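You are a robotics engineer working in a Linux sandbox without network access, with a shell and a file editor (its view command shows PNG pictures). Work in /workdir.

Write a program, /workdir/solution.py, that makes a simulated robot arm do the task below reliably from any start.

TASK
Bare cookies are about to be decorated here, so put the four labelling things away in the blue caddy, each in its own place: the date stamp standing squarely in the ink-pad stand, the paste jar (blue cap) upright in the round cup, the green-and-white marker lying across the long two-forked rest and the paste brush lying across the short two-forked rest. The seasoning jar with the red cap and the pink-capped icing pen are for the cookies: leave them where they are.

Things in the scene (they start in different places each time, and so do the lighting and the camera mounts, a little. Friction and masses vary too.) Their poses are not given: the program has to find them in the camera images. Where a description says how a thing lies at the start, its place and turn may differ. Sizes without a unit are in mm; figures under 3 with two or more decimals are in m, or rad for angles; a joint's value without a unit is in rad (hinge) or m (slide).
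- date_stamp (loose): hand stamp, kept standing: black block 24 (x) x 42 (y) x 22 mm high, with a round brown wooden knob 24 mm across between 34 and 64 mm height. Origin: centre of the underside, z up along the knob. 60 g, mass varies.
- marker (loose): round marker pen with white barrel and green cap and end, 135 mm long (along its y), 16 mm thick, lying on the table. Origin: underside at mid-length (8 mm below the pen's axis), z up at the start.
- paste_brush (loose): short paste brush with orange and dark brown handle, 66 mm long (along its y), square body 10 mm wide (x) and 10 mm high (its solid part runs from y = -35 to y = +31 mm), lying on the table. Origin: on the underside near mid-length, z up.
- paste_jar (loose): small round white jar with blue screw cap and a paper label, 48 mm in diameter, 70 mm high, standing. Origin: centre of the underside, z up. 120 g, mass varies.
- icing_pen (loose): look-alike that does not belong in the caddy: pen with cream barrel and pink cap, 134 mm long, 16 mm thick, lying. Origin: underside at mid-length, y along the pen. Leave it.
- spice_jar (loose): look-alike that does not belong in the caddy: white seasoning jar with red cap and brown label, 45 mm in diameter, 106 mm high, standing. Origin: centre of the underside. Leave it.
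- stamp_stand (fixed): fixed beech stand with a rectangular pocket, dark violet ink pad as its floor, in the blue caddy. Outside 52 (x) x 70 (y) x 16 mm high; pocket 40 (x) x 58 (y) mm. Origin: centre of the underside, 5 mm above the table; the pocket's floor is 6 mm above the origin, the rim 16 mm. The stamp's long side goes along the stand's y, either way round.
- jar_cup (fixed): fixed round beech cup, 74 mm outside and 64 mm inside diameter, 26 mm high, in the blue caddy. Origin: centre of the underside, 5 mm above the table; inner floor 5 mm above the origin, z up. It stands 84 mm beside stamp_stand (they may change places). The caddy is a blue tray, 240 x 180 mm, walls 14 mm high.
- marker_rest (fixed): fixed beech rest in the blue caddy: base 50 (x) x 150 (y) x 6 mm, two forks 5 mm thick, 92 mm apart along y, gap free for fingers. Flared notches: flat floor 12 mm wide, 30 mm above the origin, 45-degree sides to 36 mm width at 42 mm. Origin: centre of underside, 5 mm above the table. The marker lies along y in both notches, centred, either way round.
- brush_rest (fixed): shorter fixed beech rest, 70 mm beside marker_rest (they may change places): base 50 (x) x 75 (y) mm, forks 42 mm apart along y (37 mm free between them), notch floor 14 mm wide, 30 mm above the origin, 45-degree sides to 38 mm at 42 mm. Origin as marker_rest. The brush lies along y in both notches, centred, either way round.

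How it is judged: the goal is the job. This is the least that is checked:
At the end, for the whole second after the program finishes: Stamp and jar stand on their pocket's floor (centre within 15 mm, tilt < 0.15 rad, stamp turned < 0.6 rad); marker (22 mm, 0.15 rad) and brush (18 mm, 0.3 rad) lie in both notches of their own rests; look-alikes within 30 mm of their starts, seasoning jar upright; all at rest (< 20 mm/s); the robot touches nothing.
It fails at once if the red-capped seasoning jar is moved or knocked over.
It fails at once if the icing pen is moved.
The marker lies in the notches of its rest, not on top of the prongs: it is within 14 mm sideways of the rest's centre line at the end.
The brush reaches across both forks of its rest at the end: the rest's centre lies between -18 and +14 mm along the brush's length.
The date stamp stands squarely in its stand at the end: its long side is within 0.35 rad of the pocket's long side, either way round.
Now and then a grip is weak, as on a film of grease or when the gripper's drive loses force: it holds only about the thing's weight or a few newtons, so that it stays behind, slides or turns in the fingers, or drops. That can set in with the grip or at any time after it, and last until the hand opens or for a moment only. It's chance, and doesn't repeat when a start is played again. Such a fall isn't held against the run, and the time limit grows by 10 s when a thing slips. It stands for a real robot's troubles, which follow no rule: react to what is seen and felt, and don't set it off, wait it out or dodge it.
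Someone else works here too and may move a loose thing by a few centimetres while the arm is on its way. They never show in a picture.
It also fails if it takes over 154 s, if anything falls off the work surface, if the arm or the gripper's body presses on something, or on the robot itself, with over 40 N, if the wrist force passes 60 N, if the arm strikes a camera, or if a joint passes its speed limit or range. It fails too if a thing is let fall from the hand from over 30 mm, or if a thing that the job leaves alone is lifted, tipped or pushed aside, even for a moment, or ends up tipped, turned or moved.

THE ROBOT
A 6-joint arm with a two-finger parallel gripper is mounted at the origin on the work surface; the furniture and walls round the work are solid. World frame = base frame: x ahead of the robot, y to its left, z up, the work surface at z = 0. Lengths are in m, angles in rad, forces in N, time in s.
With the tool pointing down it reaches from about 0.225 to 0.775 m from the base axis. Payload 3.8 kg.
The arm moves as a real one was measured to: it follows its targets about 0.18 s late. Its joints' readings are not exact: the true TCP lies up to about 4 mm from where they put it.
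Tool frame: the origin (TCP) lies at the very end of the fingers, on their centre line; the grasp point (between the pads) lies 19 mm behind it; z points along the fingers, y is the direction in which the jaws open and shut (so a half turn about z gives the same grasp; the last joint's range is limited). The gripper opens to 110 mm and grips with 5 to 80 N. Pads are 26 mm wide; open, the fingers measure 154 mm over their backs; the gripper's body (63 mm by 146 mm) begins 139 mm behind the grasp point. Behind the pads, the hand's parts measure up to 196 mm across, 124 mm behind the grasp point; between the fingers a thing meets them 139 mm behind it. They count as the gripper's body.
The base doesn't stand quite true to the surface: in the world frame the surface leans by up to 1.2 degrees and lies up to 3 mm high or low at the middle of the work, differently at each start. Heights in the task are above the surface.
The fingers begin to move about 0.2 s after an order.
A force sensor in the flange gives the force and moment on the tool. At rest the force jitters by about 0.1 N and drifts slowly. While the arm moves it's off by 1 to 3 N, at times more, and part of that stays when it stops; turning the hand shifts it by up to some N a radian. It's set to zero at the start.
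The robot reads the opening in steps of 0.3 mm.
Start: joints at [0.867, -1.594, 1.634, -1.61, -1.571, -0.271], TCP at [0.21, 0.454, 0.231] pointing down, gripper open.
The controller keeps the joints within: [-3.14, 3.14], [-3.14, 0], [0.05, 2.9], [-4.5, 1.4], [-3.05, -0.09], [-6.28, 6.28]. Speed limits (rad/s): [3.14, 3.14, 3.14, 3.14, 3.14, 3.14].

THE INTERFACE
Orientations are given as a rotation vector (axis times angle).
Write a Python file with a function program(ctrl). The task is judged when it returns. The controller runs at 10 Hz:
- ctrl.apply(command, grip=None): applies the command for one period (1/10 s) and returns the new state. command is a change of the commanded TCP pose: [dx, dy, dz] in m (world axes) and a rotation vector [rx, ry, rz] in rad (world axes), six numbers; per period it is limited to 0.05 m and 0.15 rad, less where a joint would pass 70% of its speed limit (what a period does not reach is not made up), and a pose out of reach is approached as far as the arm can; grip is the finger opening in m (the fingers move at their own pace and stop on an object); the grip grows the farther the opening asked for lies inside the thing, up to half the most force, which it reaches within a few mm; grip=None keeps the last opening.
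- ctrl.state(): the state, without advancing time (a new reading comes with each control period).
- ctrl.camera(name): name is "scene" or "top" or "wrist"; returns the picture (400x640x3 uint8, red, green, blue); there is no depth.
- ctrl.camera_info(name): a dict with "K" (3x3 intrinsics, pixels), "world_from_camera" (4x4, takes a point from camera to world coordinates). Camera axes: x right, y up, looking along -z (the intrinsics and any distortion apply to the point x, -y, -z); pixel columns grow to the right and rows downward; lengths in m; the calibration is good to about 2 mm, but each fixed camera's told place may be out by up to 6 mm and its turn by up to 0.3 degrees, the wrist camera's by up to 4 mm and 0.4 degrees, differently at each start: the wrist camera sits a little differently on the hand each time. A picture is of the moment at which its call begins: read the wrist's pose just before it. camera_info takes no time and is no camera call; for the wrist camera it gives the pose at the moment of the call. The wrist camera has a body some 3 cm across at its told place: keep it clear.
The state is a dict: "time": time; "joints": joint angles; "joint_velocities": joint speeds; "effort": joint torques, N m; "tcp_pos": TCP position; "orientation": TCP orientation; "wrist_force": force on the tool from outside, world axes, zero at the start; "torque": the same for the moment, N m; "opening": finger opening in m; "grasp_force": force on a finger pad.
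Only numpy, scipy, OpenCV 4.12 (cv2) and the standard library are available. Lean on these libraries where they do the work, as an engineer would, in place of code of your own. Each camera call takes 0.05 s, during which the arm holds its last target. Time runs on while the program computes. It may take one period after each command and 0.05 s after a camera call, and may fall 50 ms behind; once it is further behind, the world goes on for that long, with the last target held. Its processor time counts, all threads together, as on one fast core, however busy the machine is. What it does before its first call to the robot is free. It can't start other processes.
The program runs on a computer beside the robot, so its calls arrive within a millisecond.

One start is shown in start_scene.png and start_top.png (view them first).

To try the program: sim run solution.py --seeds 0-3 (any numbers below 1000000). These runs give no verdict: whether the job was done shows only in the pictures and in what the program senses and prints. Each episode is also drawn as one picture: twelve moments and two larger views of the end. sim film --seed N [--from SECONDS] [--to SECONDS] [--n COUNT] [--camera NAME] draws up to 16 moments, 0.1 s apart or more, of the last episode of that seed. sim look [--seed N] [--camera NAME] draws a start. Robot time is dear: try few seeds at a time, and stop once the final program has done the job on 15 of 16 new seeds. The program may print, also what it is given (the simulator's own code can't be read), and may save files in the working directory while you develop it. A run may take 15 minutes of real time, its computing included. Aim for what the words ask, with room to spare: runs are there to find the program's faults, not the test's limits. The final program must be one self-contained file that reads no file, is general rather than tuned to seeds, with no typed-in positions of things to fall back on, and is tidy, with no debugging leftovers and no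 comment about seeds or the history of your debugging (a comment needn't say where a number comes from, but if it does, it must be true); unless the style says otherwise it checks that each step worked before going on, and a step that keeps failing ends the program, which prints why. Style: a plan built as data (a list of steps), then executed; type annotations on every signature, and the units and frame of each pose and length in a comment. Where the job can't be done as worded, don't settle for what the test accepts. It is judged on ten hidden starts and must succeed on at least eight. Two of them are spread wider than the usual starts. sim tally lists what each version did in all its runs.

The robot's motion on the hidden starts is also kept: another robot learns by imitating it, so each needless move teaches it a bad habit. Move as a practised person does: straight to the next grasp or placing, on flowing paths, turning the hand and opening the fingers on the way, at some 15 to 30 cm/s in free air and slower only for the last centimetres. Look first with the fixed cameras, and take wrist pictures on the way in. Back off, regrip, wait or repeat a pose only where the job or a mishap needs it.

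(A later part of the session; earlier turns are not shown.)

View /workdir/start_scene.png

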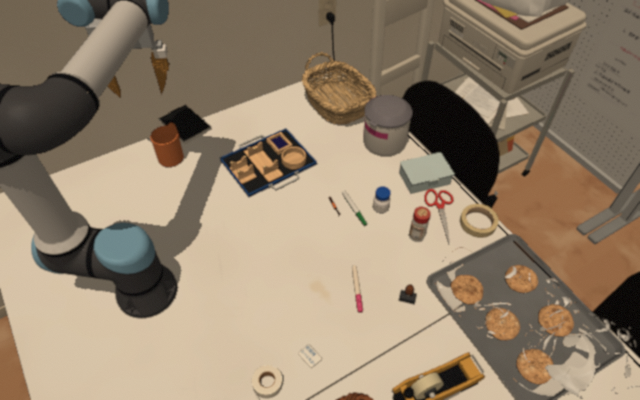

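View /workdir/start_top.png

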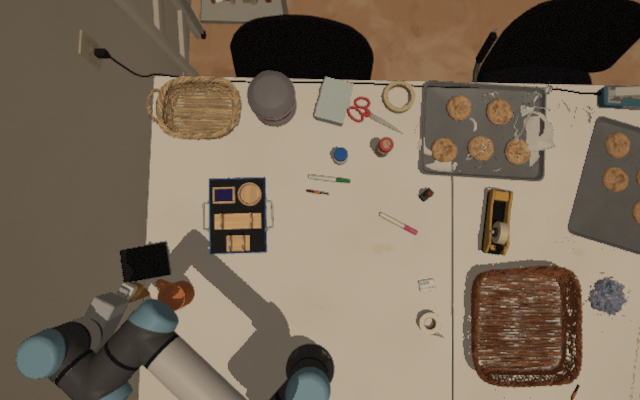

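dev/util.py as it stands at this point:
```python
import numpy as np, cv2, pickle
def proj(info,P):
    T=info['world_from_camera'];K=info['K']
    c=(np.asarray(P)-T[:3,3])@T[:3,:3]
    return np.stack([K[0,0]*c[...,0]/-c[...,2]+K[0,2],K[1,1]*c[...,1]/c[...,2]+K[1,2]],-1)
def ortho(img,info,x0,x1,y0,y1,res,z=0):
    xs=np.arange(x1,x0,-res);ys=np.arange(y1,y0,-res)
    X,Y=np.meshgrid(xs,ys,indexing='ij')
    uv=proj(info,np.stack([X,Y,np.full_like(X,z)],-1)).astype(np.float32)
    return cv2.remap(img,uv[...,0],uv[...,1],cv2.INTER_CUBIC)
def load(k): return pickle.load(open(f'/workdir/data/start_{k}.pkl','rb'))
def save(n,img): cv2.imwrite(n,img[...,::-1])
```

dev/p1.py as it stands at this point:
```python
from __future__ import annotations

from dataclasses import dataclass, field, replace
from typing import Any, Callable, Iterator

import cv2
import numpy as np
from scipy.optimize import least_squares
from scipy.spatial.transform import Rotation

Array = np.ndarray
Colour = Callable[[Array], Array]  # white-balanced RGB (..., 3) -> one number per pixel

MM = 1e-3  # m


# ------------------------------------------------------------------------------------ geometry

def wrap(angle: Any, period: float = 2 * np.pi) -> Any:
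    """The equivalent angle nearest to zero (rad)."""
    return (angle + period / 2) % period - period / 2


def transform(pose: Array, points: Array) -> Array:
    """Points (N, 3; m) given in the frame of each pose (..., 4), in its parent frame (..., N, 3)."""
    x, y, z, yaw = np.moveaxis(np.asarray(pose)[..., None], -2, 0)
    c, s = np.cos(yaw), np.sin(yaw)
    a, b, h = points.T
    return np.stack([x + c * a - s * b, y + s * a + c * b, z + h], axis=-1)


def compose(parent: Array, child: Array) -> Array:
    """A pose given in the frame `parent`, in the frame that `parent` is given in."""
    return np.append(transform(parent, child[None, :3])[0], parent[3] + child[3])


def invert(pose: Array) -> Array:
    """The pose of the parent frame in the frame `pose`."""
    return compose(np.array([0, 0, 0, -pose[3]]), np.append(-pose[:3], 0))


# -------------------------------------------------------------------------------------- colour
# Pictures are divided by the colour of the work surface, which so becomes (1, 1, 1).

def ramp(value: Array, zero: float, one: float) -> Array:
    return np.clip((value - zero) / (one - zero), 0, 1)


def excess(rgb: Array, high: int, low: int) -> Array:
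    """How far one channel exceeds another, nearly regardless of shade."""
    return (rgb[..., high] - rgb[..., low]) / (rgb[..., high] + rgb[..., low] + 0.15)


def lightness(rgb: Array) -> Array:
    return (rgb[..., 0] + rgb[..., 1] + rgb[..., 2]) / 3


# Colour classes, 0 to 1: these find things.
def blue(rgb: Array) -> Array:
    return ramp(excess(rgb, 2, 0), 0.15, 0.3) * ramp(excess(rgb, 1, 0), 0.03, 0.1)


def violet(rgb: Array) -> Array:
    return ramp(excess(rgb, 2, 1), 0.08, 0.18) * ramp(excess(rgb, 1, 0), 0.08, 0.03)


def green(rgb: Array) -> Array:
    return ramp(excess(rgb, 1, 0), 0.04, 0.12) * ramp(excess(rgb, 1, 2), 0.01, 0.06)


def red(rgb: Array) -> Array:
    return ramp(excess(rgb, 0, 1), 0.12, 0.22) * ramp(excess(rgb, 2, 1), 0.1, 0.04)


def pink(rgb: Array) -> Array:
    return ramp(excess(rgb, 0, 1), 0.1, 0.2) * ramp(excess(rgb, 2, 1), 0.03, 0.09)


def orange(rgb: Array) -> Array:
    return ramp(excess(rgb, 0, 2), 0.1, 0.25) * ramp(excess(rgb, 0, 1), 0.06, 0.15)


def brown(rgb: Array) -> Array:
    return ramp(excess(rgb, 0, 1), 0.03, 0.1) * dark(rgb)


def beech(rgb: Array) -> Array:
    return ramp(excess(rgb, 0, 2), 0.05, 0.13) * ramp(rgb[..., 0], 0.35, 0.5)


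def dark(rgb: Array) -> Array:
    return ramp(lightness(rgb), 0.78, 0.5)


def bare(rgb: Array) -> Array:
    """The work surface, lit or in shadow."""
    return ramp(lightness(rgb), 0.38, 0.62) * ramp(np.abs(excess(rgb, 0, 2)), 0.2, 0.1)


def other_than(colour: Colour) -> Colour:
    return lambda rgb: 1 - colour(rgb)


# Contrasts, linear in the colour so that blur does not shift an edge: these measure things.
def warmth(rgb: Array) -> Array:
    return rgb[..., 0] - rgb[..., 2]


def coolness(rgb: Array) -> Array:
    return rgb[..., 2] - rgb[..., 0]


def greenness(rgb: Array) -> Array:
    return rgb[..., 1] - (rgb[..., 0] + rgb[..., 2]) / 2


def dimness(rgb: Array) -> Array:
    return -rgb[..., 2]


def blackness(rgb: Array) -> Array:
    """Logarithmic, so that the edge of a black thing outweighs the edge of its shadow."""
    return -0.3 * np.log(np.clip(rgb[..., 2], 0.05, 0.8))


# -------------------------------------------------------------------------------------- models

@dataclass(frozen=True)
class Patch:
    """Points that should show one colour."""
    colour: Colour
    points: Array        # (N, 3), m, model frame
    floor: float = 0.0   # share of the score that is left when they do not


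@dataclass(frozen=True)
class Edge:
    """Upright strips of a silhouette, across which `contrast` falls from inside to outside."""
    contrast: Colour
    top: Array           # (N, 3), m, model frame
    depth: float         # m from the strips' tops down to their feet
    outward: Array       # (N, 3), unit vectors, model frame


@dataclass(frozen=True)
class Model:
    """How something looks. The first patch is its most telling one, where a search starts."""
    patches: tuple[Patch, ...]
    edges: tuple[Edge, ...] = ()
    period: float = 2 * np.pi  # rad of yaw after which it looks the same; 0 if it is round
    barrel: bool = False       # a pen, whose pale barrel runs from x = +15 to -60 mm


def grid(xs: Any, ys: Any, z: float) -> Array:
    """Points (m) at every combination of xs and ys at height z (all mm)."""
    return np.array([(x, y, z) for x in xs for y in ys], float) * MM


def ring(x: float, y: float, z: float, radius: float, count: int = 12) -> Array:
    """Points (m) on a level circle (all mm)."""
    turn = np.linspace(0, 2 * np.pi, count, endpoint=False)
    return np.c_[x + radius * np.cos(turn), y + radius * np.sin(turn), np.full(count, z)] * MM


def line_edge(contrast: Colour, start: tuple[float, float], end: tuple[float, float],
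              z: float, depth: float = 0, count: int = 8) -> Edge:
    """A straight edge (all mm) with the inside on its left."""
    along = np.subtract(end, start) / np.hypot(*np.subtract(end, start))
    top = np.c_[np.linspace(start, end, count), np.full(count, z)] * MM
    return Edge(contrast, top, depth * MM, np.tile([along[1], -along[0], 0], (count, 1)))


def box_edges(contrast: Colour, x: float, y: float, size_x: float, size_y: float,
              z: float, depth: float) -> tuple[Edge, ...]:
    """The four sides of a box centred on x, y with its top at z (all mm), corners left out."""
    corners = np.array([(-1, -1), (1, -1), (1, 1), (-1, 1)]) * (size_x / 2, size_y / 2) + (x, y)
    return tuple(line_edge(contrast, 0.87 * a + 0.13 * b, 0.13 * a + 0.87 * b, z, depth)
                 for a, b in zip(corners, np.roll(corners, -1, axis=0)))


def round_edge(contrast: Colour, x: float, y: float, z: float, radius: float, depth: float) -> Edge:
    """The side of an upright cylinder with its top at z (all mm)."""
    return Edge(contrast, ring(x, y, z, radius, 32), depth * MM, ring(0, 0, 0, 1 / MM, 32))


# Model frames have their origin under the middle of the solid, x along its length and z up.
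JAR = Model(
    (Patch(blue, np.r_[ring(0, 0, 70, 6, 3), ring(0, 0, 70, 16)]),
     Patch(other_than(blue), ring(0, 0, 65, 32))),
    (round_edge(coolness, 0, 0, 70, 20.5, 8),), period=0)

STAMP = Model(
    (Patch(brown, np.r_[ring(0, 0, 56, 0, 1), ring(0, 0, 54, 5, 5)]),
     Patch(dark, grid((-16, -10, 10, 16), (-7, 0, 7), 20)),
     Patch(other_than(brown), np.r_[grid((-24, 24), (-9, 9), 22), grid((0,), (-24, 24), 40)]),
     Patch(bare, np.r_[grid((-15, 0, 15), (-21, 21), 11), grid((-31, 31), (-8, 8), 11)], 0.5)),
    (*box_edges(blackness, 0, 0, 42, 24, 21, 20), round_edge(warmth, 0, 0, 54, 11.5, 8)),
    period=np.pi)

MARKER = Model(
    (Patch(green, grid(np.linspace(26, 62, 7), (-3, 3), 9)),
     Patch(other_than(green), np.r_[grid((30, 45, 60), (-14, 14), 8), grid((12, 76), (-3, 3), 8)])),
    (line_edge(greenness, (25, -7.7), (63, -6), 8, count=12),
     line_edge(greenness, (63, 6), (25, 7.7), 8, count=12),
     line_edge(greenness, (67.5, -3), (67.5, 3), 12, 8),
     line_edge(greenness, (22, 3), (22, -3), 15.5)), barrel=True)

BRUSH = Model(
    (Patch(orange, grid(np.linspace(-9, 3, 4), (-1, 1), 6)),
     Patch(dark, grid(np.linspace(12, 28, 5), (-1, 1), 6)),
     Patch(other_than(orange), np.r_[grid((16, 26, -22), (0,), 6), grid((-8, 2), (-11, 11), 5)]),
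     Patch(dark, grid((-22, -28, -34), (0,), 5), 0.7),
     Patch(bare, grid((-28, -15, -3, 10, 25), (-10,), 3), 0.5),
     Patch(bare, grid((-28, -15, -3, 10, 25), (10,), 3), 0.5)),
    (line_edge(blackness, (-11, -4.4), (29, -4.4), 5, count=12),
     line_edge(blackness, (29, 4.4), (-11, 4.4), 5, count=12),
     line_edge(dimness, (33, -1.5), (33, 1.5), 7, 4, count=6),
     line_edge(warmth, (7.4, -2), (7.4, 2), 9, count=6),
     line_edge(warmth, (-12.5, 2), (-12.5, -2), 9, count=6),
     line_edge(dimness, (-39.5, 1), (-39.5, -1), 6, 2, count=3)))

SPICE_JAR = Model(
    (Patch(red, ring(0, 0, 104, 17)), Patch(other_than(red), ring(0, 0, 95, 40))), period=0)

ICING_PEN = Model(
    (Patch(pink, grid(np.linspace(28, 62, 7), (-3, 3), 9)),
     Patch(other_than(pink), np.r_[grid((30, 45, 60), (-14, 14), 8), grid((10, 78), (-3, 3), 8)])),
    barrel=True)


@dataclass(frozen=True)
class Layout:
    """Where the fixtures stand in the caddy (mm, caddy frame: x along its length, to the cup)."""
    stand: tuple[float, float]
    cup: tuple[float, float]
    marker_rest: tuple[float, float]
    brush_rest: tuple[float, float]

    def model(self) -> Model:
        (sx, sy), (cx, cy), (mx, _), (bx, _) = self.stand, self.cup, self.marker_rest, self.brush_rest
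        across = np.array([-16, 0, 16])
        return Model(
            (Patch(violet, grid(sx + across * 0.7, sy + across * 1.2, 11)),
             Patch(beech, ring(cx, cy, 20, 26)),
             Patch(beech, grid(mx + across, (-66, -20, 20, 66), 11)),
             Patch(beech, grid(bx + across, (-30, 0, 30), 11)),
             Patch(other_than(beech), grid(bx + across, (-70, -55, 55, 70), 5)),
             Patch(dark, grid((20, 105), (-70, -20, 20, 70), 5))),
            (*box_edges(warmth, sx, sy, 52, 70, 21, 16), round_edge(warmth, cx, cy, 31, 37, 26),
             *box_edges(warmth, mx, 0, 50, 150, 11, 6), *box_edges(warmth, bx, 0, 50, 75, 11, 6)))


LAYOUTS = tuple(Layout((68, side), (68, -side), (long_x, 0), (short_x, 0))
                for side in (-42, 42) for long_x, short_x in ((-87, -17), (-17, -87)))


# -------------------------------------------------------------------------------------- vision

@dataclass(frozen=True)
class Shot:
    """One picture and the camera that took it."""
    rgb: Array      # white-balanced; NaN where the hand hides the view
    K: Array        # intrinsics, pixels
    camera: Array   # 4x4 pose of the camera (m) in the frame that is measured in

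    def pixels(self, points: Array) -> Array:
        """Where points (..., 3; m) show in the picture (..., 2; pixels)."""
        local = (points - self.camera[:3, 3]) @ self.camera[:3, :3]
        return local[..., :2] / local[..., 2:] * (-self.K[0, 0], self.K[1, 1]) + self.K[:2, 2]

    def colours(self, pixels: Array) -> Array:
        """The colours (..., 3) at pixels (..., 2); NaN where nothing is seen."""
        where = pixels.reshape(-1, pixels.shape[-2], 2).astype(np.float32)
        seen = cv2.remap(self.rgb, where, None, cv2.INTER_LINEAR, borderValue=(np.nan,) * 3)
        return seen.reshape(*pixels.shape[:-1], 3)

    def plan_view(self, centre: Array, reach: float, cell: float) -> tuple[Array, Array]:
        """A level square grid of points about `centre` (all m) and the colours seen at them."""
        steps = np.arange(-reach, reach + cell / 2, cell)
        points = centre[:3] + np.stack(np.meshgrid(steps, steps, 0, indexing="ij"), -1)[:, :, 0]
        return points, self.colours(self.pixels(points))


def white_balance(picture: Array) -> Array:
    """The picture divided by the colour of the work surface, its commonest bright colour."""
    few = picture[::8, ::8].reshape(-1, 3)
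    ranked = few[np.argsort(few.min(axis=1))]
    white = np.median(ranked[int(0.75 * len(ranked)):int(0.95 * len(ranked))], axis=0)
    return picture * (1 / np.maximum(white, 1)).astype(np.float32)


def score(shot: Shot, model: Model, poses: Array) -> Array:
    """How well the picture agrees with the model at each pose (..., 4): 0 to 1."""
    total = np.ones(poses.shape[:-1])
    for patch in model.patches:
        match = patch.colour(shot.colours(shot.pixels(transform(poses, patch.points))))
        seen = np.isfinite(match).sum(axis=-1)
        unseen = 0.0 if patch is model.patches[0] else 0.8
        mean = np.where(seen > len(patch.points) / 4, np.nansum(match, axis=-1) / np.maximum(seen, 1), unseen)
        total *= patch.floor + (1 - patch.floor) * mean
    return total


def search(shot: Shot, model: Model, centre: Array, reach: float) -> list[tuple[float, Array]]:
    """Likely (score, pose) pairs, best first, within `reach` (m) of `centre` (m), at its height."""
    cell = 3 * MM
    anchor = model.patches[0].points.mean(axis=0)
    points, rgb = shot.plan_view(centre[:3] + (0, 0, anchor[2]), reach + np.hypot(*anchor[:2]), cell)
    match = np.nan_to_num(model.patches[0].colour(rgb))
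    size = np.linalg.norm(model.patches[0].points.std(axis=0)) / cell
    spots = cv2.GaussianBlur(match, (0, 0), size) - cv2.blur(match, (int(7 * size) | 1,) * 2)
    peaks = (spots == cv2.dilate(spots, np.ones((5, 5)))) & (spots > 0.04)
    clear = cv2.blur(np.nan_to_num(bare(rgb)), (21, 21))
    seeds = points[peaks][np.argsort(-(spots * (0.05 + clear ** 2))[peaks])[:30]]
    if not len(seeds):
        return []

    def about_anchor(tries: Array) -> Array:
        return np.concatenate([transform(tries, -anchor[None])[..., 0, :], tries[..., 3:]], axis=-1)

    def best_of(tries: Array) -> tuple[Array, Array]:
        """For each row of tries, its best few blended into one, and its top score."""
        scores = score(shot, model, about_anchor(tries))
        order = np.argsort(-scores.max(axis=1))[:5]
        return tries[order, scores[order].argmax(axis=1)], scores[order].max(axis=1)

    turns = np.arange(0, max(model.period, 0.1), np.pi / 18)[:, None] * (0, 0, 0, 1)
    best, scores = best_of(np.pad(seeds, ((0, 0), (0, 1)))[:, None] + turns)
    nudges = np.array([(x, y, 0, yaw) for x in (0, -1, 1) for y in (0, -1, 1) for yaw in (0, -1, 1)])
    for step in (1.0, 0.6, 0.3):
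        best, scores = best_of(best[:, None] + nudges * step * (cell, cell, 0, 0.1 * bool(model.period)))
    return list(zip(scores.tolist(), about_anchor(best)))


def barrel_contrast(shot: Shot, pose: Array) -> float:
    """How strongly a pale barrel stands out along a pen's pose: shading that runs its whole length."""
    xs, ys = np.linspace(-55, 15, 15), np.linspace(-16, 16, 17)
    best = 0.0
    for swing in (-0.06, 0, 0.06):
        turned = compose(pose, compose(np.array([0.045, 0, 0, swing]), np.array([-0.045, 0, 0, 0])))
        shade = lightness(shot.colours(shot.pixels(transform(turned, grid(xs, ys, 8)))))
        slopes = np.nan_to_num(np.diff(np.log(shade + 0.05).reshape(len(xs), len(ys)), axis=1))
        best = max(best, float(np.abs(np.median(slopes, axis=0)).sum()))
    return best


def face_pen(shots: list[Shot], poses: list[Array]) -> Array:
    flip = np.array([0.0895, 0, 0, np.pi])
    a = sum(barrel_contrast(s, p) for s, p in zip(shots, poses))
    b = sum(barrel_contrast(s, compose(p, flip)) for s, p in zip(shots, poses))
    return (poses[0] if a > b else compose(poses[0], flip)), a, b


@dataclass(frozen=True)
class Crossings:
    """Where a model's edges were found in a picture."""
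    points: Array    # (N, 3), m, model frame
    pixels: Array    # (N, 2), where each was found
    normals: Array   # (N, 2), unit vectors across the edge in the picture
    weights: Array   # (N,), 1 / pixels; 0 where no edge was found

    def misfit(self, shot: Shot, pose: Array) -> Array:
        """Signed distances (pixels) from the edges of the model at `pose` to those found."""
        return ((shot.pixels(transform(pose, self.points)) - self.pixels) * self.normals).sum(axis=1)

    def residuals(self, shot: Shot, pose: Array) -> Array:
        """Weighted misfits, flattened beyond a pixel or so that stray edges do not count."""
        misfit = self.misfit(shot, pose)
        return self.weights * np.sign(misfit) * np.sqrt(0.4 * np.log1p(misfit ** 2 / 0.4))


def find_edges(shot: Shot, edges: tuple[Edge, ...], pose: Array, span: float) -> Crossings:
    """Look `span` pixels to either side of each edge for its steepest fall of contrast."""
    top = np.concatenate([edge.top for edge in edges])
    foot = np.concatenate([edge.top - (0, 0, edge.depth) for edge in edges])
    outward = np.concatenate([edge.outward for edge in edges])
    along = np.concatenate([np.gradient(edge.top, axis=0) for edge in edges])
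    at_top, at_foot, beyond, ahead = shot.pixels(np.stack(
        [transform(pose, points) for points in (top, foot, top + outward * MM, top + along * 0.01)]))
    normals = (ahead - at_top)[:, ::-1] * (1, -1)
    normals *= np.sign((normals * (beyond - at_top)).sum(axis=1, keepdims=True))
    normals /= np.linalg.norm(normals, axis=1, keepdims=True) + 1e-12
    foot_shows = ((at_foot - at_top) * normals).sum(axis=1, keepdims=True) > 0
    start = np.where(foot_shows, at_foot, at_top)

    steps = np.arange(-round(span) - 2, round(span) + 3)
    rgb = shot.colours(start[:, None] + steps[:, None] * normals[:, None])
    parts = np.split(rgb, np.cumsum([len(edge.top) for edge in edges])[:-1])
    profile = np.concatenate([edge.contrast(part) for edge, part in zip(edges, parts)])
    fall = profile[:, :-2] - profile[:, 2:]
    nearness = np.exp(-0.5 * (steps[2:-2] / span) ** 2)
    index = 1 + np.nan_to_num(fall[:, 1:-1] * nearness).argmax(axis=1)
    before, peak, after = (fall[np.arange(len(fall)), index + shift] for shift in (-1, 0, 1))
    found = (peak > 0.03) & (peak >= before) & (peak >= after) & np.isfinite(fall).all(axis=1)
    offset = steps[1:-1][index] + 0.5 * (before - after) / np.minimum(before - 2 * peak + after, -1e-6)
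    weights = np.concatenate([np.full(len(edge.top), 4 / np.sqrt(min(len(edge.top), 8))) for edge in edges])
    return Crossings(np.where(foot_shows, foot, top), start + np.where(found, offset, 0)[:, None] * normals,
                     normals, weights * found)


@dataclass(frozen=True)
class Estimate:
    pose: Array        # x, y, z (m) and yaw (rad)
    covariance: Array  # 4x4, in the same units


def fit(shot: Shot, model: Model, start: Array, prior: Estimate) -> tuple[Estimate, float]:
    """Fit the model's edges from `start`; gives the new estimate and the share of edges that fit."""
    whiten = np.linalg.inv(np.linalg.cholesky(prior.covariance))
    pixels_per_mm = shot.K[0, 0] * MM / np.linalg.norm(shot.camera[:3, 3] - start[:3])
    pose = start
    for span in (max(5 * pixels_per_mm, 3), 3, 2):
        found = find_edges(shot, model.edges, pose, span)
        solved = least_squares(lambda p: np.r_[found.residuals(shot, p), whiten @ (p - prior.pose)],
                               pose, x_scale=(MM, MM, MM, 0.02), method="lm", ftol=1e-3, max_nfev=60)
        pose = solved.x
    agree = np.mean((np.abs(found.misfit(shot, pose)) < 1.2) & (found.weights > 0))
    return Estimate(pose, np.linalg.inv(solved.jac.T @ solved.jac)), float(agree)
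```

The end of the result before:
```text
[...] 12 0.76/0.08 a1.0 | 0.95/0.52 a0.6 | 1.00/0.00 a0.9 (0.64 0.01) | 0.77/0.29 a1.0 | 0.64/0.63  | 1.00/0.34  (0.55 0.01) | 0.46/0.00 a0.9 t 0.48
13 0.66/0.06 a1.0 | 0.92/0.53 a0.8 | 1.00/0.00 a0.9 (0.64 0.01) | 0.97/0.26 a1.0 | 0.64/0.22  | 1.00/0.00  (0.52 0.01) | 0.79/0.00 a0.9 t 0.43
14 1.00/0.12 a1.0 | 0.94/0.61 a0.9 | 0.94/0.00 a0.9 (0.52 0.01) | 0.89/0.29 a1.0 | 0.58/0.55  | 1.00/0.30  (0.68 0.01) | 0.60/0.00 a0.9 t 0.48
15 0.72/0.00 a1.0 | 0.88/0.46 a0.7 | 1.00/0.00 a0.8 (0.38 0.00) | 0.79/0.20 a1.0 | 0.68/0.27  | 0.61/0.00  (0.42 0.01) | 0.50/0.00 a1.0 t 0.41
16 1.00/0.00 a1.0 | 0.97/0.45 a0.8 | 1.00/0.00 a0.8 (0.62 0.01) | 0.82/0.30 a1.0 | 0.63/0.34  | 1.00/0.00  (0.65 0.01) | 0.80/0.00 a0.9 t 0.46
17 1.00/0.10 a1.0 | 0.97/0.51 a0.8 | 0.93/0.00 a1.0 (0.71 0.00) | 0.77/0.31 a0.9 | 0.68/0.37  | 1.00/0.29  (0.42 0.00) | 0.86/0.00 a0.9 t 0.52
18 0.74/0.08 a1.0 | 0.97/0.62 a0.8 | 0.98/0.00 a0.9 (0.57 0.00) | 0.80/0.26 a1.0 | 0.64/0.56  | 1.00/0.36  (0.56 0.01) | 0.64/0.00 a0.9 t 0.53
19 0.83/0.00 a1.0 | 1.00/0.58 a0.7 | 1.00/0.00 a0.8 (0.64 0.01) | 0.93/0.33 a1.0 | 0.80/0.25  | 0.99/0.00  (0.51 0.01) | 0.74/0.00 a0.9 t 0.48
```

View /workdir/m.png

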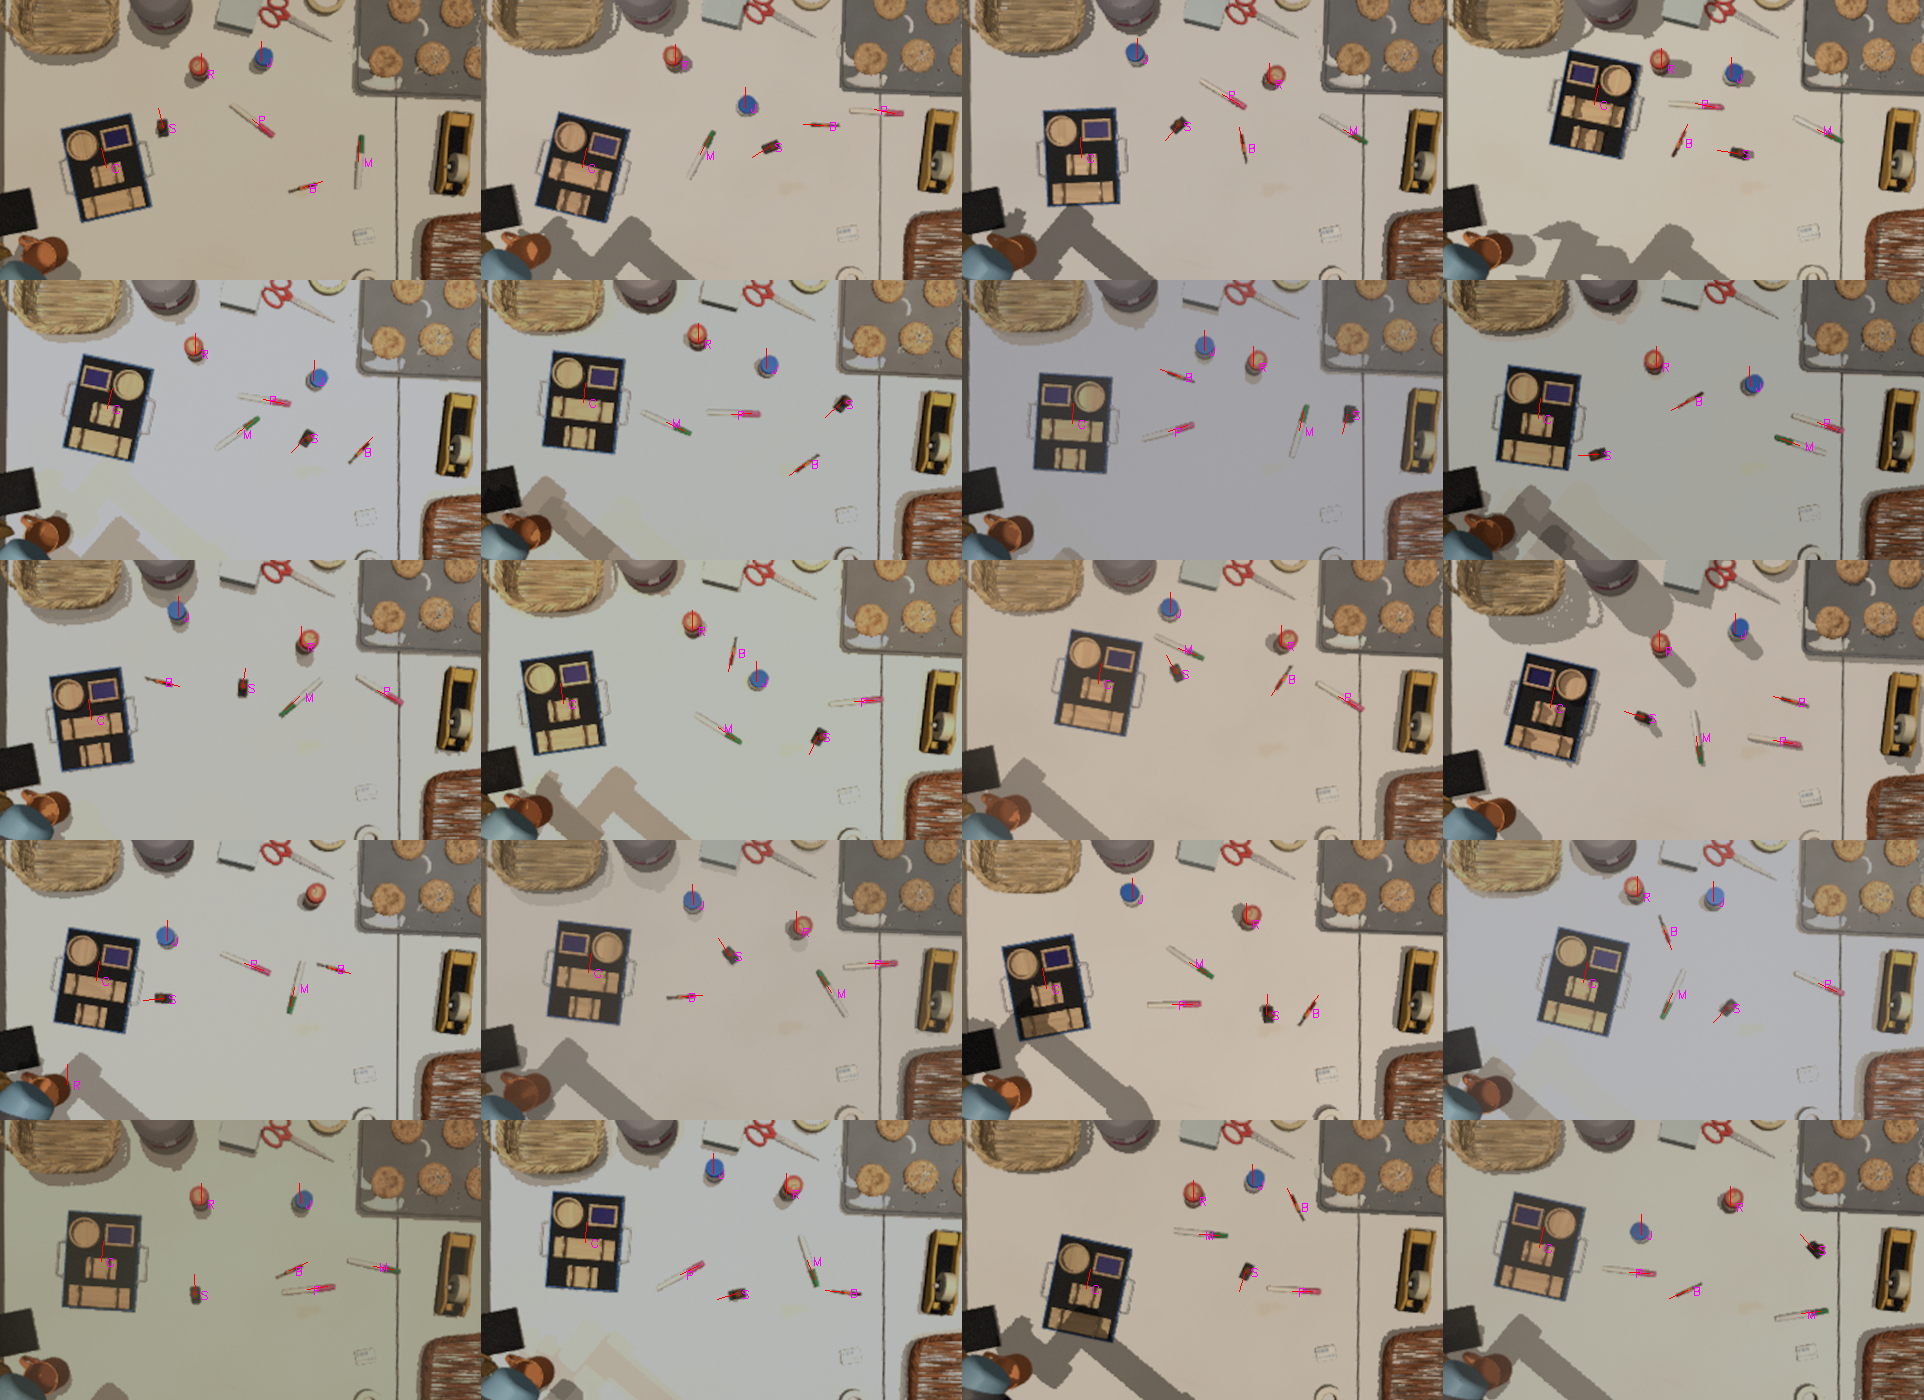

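```bash
cd /workdir/dev; python3 - <<'E'
s=open('p1.py').read()
s=s.replace("ramp(excess(rgb, 0, 1), 0.12, 0.22) * ramp(excess(rgb, 2, 1), 0.1, 0.04)","ramp(excess(rgb, 0, 1), 0.12, 0.22) * ramp(np.abs(excess(rgb, 2, 1)), 0.14, 0.07)")
s=s.replace("for step in (1.0, 0.6, 0.3):","for step in (1.5, 1.0, 0.6, 0.3):")
s=s.replace("     Patch(dark, grid((-16, -10, 10, 16), (-7, 0, 7), 20)),","     Patch(dark, grid((-17, -10, 10, 17), (-8,), 20)), Patch(dark, grid((-17, -10, 10, 17), (8,), 20)),")
s+='''

def hand_matrix(pose):
    m=np.eye(4); m[:3,:3]=Rotation.from_euler('ZY',[pose[3],pose[4] if len(pose)>4 else 0]).as_matrix(); m[:3,3]=pose[:3]; return m

def hand_from_state(s):
    m=np.eye(4); m[:3,:3]=Rotation.from_rotvec(s['orientation']).as_matrix()*(-1,1,-1); m[:3,3]=s['tcp_pos']; return m

def hand_edges(opening, g=(0,0,0,0,0,0,0)):
    edges=[]
    def seg(a,b,out,n,c=dimness): edges.append(Edge(c,np.linspace(a,b,n)*MM,0,np.tile(out,(n,1)).astype(float)))
    for side in (-1,1):
        y=side*(opening/MM/2+g[0])
        seg((-10,y,0),(10,y,0),(0,-side,0),8)
        seg((-13+g[1],y,4),(-13+g[1],y,45),(-1,0,0),8)
        seg((-13+g[2],y,60),(-13+g[2],y,105),(-1,0,0),8)
        seg((13,y+side*(3+g[3]),4),(13,y+side*(15+g[4]),28),(1,0,0),8)
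    seg((BX+g[5],-15,158),(BX+g[5]+g[6],35,158),(1,0,0),12) 
    return tuple(edges)
BX=23.5
'''
open('p1.py','w').write(s)
E
python3 t1.py | cut -c1-150; cat > t2.py <<'E'
from p1 import *
import util
from util import load,save
np.set_printoptions(precision=2,suppress=True,linewidth=200)
def mount(p,cam):
    m=cam.copy(); m[:3,3]+=p[:3]; m[:3,:3]=Rotation.from_rotvec(p[3:]).as_matrix()@m[:3,:3]; return m
Z=np.zeros(4); sig=np.array([.002]*3+[.0035]*3)
D=[]
for k in range(20):
    d=load(k); D.append((Shot(white_balance(d['wrist']),d['wrist_info']['K'],np.linalg.inv(hand_from_state(d['state']))@d['wrist_info']['world_from_camera']),d['state']['opening'],d['wrist']))
def cal(s,op,g,spans=(14,6,3,2)):
    p=np.zeros(6);E=hand_edges(op,g)
    for span in spans:
        f=find_edges(replace(s,camera=mount(p,s.camera)),E,Z,span)
        r=least_squares(lambda p:np.r_[f.residuals(replace(s,camera=mount(p,s.camera)),Z) if span<10 else f.weights*np.arcsinh(f.misfit(replace(s,camera=mount(p,s.camera)),Z)/3),p/sig],p,x_scale=sig,method='lm');p=r.x
    return p,f,f.misfit(replace(s,camera=mount(p,s.camera)),Z)
s=D[0][0]
print(s.pixels(np.array([[x*MM,0,.158] for x in (20,25,30,31.5,35)])))
import p1
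p1.BX=31.5
g=np.zeros(7)
for it in range(4):
    R=[cal(s,op,g) for s,op,_ in D]
    if it==3: break
    def res(v):
        out=[]
        for k,(s,op,_) in enumerate(D):
            p=v[7+6*k:13+6*k]; f=replace(R[k][1],points=np.concatenate([e.top for e in hand_edges(op,v[:7])]))
            out+= [f.residuals(replace(s,camera=mount(p,s.camera)),Z),p/sig]
        return np.concatenate(out)
    v=least_squares(res,np.r_[g,np.concatenate([r[0] for r in R])],x_scale=np.r_[[1]*7,np.tile(sig,20)],max_nfev=8).x; g=v[:7];print(g)
for p,f,m in R: print(p[:3]*1e3,np.degrees(p[3:]),'%.2f %.2f'%(np.mean((abs(m)<.7)&(f.weights>0)),np.median(abs(m))), np.array([np.median(x) for x in np.split(m,range(8,65,8))]))
print(np.mean([r[0] for r in R],0)*1e3,np.std([r[0] for r in R],0)*1e3)
im=cv2.resize(D[1][2],None,fx=3,fy=3)
for u in R[1][1].pixels: cv2.circle(im,tuple((u*3+1).astype(int)),2,(255,0,0),-1)
save('../m.png',im[500:])
E
python3 t2.py
```

View /workdir/m.png

```text
0 1.00/0.08 a1.0 | 0.97/0.52 a0.8 | 1.00/0.00 a0.8 (0.95 0.01) | 0.93/0.36 a0.9 | 0.82/0.27  | 1.00/0.42  (0.82 0.01) | 1.00/0.00 a0.9 t 0.57
1 1.00/0.06 a1.0 | 0.96/0.58 a0.7 | 0.98/0.00 a0.9 (0.56 0.01) | 0.87/0.19 a1.0 | 0.65/0.27  | 1.00/0.27  (0.39 0.01) | 0.71/0.00 a0.9 t 0.51
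2 1.00/0.10 a1.0 | 0.97/0.51 a0.8 | 1.00/0.00 a0.9 (0.63 0.01) | 0.91/0.35 a1.0 | 0.64/0.39  | 1.00/0.25  (0.62 0.01) | 0.92/0.00 a0.9 t 0.48
3 0.94/0.10 a1.0 | 0.87/0.53 a0.7 | 1.00/0.00 a0.9 (0.58 0.01) | 0.96/0.39 a0.9 | 0.65/0.27  | 1.00/0.33  (0.49 0.01) | 0.90/0.00 a0.9 t 0.52
4 1.00/0.08 a1.0 | 0.97/0.43 a0.9 | 1.00/0.00 a0.8 (0.45 0.01) | 0.78/0.29 a1.0 | 0.35/0.27  | 0.97/0.29  (0.42 0.00) | 0.77/0.00 a0.9 t 0.50
5 0.84/0.07 a1.0 | 0.97/0.37 a0.7 | 1.00/0.00 a0.9 (0.45 0.01) | 0.68/0.30 a1.0 | 0.47/0.27  | 0.98/0.22  (0.46 0.00) | 0.95/0.00 a0.9 t 0.50
6 0.88/0.00 a1.0 | 0.97/0.48 a0.7 | 1.00/0.00 a0.8 (0.46 0.01) | 0.75/0.25 a1.0 | 0.63/0.46  | 0.69/0.00  (0.42 0.01) | 0.65/0.00 a0.9 t 0.50
7 0.85/0.08 a1.0 | 0.97/0.49 a0.7 | 0.99/0.00 a0.8 (0.61 0.01) | 0.83/0.30 a1.0 | 0.62/0.24  | 1.00/0.15  (0.58 0.01) | 0.77/0.00 a0.9 t 0.48
8 0.88/0.09 a1.0 | 0.97/0.51 a0.9 | 1.00/0.00 a0.9 (0.54 0.01) | 0.82/0.36 a1.0 | 0.57/0.25  | 1.00/0.42  (0.75 0.01) | 0.87/0.00 a0.9 t 0.47
9 1.00/0.07 a1.0 | 0.97/0.46 a0.8 | 1.00/0.00 a0.9 (0.41 0.01) | 0.69/0.30 a1.0 | 0.49/0.27  | 0.99/0.23  (0.39 0.00) | 0.71/0.00 a0.9 t 0.35
10 1.00/0.06 a1.0 | 0.93/0.48 a0.9 | 0.96/0.00 a1.0 (0.48 0.01) | 0.87/0.26 a1.0 | 0.64/0.40  | 1.00/0.14  (0.55 0.01) | 0.48/0.00 a0.9 t 0.33
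11 0.83/0.13 a1.0 | 0.92/0.51 a0.8 | 1.00/0.00 a0.9 (0.76 0.01) | 0.97/0.43 a1.0 | 0.66/0.38  | 1.00/0.47  (0.76 0.01) | 0.94/0.00 a0.9 t 0.35
12 0.88/0.11 a1.0 | 0.92/0.49 a0.7 | 1.00/0.00 a0.9 (0.64 0.01) | 0.77/0.32 a1.0 | 0.67/0.41  | 1.00/0.31  (0.55 0.01) | 0.47/0.00 a0.9 t 0.42
13 0.71/0.06 a1.0 | 0.88/0.48 a0.7 | 1.00/0.00 a0.9 (0.64 0.01) | 0.97/0.26 a1.0 | 0.63/0.22  | 1.00/0.00  (0.52 0.01) | 0.78/0.00 a0.9 t 0.41
14 1.00/0.12 a1.0 | 0.93/0.42 a0.8 | 0.94/0.00 a0.9 (0.54 0.01) | 0.89/0.29 a1.0 | 0.60/0.38  | 1.00/0.34  (0.68 0.01) | 0.60/0.00 a0.9 t 0.34
15 0.88/0.00 a1.0 | 0.83/0.40 a0.6 | 1.00/0.00 a0.8 (0.38 0.00) | 0.79/0.20 a1.0 | 0.62/0.31  | 0.61/0.00  (0.42 0.01) | 0.50/0.00 a1.0 t 0.34
16 1.00/0.00 a1.0 | 0.97/0.37 a0.8 | 1.00/0.00 a0.8 (0.62 0.01) | 0.82/0.36 a1.0 | 0.68/0.27  | 1.00/0.00  (0.64 0.01) | 0.78/0.00 a0.9 t 0.41
17 1.00/0.11 a1.0 | 0.97/0.42 a0.8 | 1.00/0.00 a1.0 (0.71 0.00) | 0.78/0.32 a0.9 | 0.50/0.49  | 1.00/0.29  (0.42 0.00) | 0.87/0.00 a0.9 t 0.35
18 0.83/0.09 a1.0 | 0.97/0.59 a0.8 | 0.97/0.00 a0.9 (0.57 0.00) | 0.81/0.32 a1.0 | 0.64/0.37  | 1.00/0.42  (0.56 0.01) | 0.63/0.00 a0.9 t 0.34
19 0.99/0.00 a1.0 | 1.00/0.47 a0.6 | 1.00/0.00 a0.8 (0.64 0.01) | 0.93/0.33 a1.0 | 0.86/0.22  | 0.99/0.00  (0.51 0.01) | 0.74/0.00 a1.0 t 0.34
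[[248.14 389.52]
 [247.16 363.59]
 [246.16 336.91]
 [245.85 328.75]
 [245.12 309.45]]
[   0.4     0.06   -0.      0.47    1.3    59.37 -217.12]
[   0.39    0.12    0.05    0.67    1.55   59.12 -211.09]
[   0.38    0.13    0.06    0.73    1.59   59.36 -210.91]
[ 1.21 -3.66  0.19] [-0.08 -0.03 -0.08] 0.83 0.04 [ 0.03 -0.03 -0.09 -0.12 -0.01 -0.01  0.02  0.06  0.01]
[ 1.83  0.58 -0.62] [-0.24 -0.02 -0.14] 0.82 0.03 [-0.05 -0.02  0.03  0.03  0.04  0.05 -0.04  0.01  0.01]
[-0.57 -0.59 -1.28] [-0.14 -0.06  0.01] 0.84 0.05 [ 0.   -0.09  0.08  0.01 -0.01  0.05  0.02  0.05 -0.01]
[ 2.51 -0.72  1.01] [ 0.17 -0.    0.17] 0.83 0.06 [ 0.07 -0.06 -0.08 -0.01 -0.08  0.07  0.    0.02  0.02]
[-1.33 -1.05  3.43] [-0.05 -0.02 -0.17] 0.82 0.06 [-0.09 -0.04  0.01 -0.05 -0.06 -0.07  0.04  0.12  0.02]
[-3.26 -0.09  1.55] [0.05 0.04 0.15] 0.82 0.04 [-0.02 -0.01  0.05  0.09 -0.08  0.08  0.06  0.03  0.  ]
[-0.22  0.37 -2.57] [-0.09 -0.09 -0.06] 0.84 0.06 [ 0.    0.03  0.05  0.04 -0.01  0.06  0.05  0.09 -0.02]
[-0.49 -2.34 -0.54] [ 0.05 -0.15 -0.13] 0.86 0.06 [-0.    0.02 -0.03 -0.1  -0.03 -0.02  0.12  0.26  0.  ]
[ 0.22  0.76 -0.15] [0.03 0.2  0.12] 0.84 0.08 [ 0.09 -0.02 -0.15 -0.18  0.08 -0.13 -0.03 -0.1   0.02]
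[ 0.51 -2.58 -0.53] [ 0.17 -0.05  0.21] 0.84 0.07 [ 0.01  0.17 -0.08  0.09 -0.09  0.11  0.05  0.05  0.01]
[ 1.78 -3.61  2.26] [-0.1   0.02 -0.15] 0.86 0.06 [-0.05 -0.12  0.08  0.01 -0.05  0.06 -0.15 -0.05 -0.01]
[ 2.59 -0.51  1.83] [ 0.3  -0.04  0.08] 0.84 0.06 [ 0.05  0.05 -0.09 -0.03 -0.1   0.01  0.06  0.03  0.  ]
[-1.49 -0.71 -2.2 ] [-0.19 -0.01  0.14] 0.83 0.07 [ 0.03  0.    0.02 -0.01  0.01  0.07  0.09  0.13 -0.04]
[ 0.28  0.95 -0.95] [0.11 0.18 0.14] 0.86 0.06 [ 0.12  0.   -0.13 -0.13  0.05 -0.06  0.01 -0.04 -0.02]
[1.58 0.09 0.2 ] [-0.12  0.08  0.  ] 0.84 0.06 [ 0.03 -0.12 -0.06 -0.08  0.02 -0.03 -0.06 -0.09  0.03]
[-1.07 -4.23 -1.54] [-0.14 -0.2   0.09] 0.86 0.07 [ 0.04 -0.09  0.05 -0.02 -0.01 -0.09  0.1   0.04  0.01]
[-2.46 -1.38 -2.18] [0.08 0.02 0.35] 0.86 0.07 [ 0.11  0.06 -0.12 -0.07 -0.03  0.    0.17  0.13  0.03]
[ 1.83 -2.12 -1.07] [ 0.15 -0.05  0.05] 0.86 0.04 [ 0.09 -0.04 -0.05 -0.01  0.   -0.05 -0.03 -0.13  0.  ]
[ 2.12 -0.39 -2.06] [0.02 0.   0.17] 0.84 0.06 [ 0.09 -0.04 -0.02  0.03 -0.02  0.09 -0.06 -0.01 -0.  ]
[ 0.88 -2.86  0.78] [0.01 0.14 0.26] 0.84 0.06 [ 0.04  0.03 -0.08  0.07 -0.01 -0.02  0.   -0.25  0.02]
[ 0.32 -1.2  -0.22  0.01 -0.03  1.07] [1.62 1.53 1.59 2.39 1.67 2.5 ]
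```

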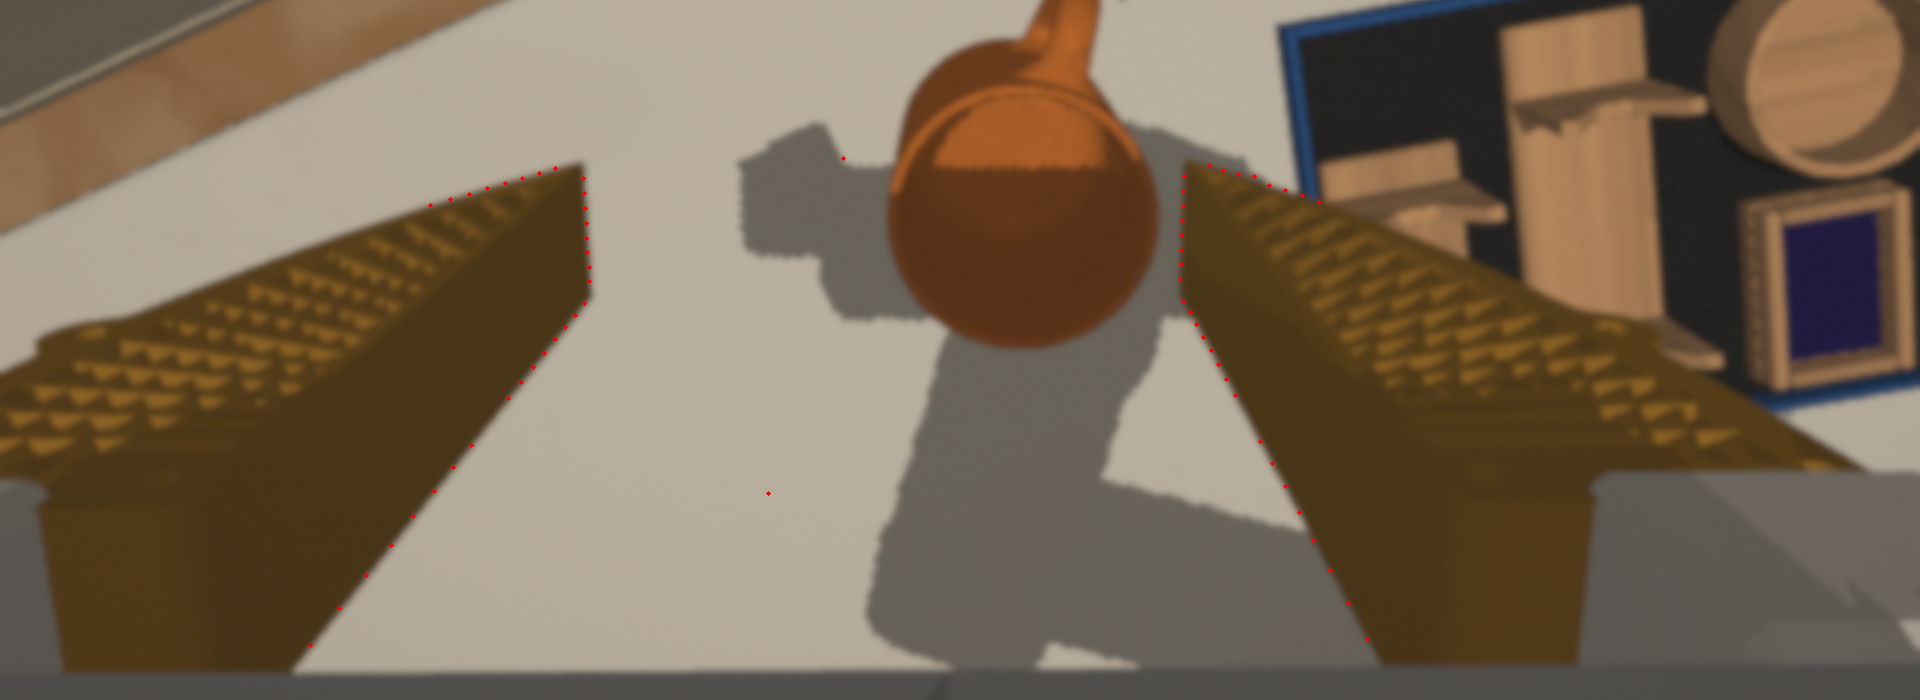

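```bash
cd /workdir/dev; sed -i 's/p1.BX=31.5/p1.BX=21/' t2.py; python3 t2.py | cut -c1-130 | tail -24; python3 - <<'E'
from p1 import *
import util
from util import load,save
def shot(d,c): return Shot(white_balance(d[c]),d[c+'_info']['K'],d[c+'_info']['world_from_camera'])
I=[]
for k in (0,4,5,6,9,17,15,11):
    d=load(k); s=shot(d,'top'); s2=shot(d,'scene')
    p=[r for r in search(s,SPICE_JAR,np.array([.5,0,0]),.55) if .55<r[1][0]<.78 and r[1][1]<.3][0][1]
    col=[]
    for q in (s,s2):
        _,rgb=q.plan_view(p[:3]+(0,0,.106),.05,.0005); col+=[np.clip(rgb*170,0,255),red(rgb)[...,None]*np.ones(3)*255]
    I.append(np.vstack(col))
save('../m.png',np.nan_to_num(np.hstack(I)).astype(np.uint8))
E
```

View /workdir/m.png

```text
[ 0.39  0.07  0.01  0.49  1.34  0.8  -0.01]
[ 0.38  0.15  0.09  0.74  1.65  1.24 -0.01]
[ 0.36  0.19  0.12  0.9   1.75  1.38 -0.01]
[ 1.28 -3.66  0.03] [-0.08 -0.02 -0.08] 0.95 0.04 [ 0.01 -0.03 -0.08 -0.12 -0.03  0.    0.03  0.06 -0.  ]
[ 1.84  0.55 -0.67] [-0.24 -0.02 -0.16] 0.95 0.06 [-0.02 -0.01  0.02 -0.02  0.03  0.06 -0.06  0.03 -0.01]
[-0.65 -0.56 -1.2 ] [-0.15 -0.1   0.01] 0.96 0.06 [ 0.04 -0.08  0.04 -0.02  0.04  0.08 -0.02  0.03 -0.01]
[ 2.54 -0.7   0.93] [ 0.17 -0.    0.18] 0.95 0.07 [ 0.07 -0.05 -0.07  0.02 -0.07  0.07 -0.01 -0.01 -0.04]
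[-1.63 -1.    3.84] [-0.06 -0.12 -0.16] 0.93 0.07 [ 0.06  0.03 -0.04 -0.07  0.08  0.   -0.07  0.1  -0.  ]
[-3.58 -0.03  1.94] [ 0.04 -0.07  0.15] 0.93 0.08 [ 0.12  0.02 -0.02  0.1   0.05  0.1  -0.02  0.02 -0.  ]
[-0.26  0.4  -2.53] [-0.09 -0.11 -0.05] 0.96 0.07 [ 0.03  0.04  0.04  0.04  0.03  0.06  0.01  0.09 -0.01]
[-0.68 -2.41 -0.32] [ 0.06 -0.23 -0.16] 0.96 0.07 [ 0.1   0.04 -0.08 -0.02  0.04  0.02  0.05  0.19 -0.01]
[ 0.52  0.42 -0.83] [0.1  0.31 0.04] 0.95 0.10 [-0.03 -0.1  -0.   -0.13 -0.13 -0.15  0.03 -0.16 -0.01]
[ 0.47 -2.56 -0.5 ] [ 0.17 -0.07  0.21] 0.96 0.06 [ 0.04  0.17 -0.1   0.09 -0.03  0.12  0.02  0.04 -0.  ]
[ 1.8  -3.22  2.45] [-0.17 -0.   -0.07] 0.96 0.06 [ 0.02 -0.05 -0.03 -0.06  0.02  0.05 -0.06  0.04  0.  ]
[ 2.51 -0.48  1.91] [ 0.29 -0.08  0.09] 0.95 0.08 [ 0.08  0.06 -0.12 -0.02 -0.05  0.02  0.01  0.04 -0.01]
[-1.56 -0.97 -2.2 ] [-0.14 -0.03  0.07] 0.95 0.07 [ 0.08 -0.01  0.04  0.03  0.03  0.11 -0.05  0.05  0.01]
[ 0.58  0.65 -1.56] [0.18 0.28 0.08] 0.96 0.06 [-0.02 -0.08 -0.01 -0.06 -0.11 -0.08  0.03 -0.1   0.04]
[ 1.83  0.07 -0.23] [-0.11  0.15  0.  ] 0.95 0.08 [-0.07 -0.11 -0.06 -0.09 -0.08 -0.06 -0.   -0.05  0.05]
[-1.16 -4.24 -1.45] [-0.14 -0.24  0.08] 0.96 0.06 [ 0.1  -0.07  0.01  0.    0.02 -0.08  0.07  0.02 -0.  ]
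[-2.53 -1.81 -2.35] [0.16 0.   0.26] 0.96 0.05 [ 0.09  0.02 -0.02  0.06 -0.06  0.05  0.06  0.03 -0.  ]
[ 2.09 -1.95 -1.41] [0.13 0.02 0.09] 0.96 0.06 [ 0.02 -0.02 -0.06 -0.06 -0.05 -0.13  0.05 -0.04 -0.01]
[ 2.15 -0.37 -2.15] [0.02 0.   0.17] 0.84 0.06 [ 0.09 -0.06  0.01  0.05 -0.02  0.1  -0.04  0.   -0.02]
[ 1.27 -2.86  0.13] [0.03 0.26 0.28] 0.96 0.08 [-0.13 -0.04 -0.    0.05 -0.17 -0.08  0.07 -0.23 -0.  ]
[ 0.34 -1.24 -0.31  0.14 -0.07  0.91] [1.73 1.47 1.7  2.5  2.54 2.31]
```

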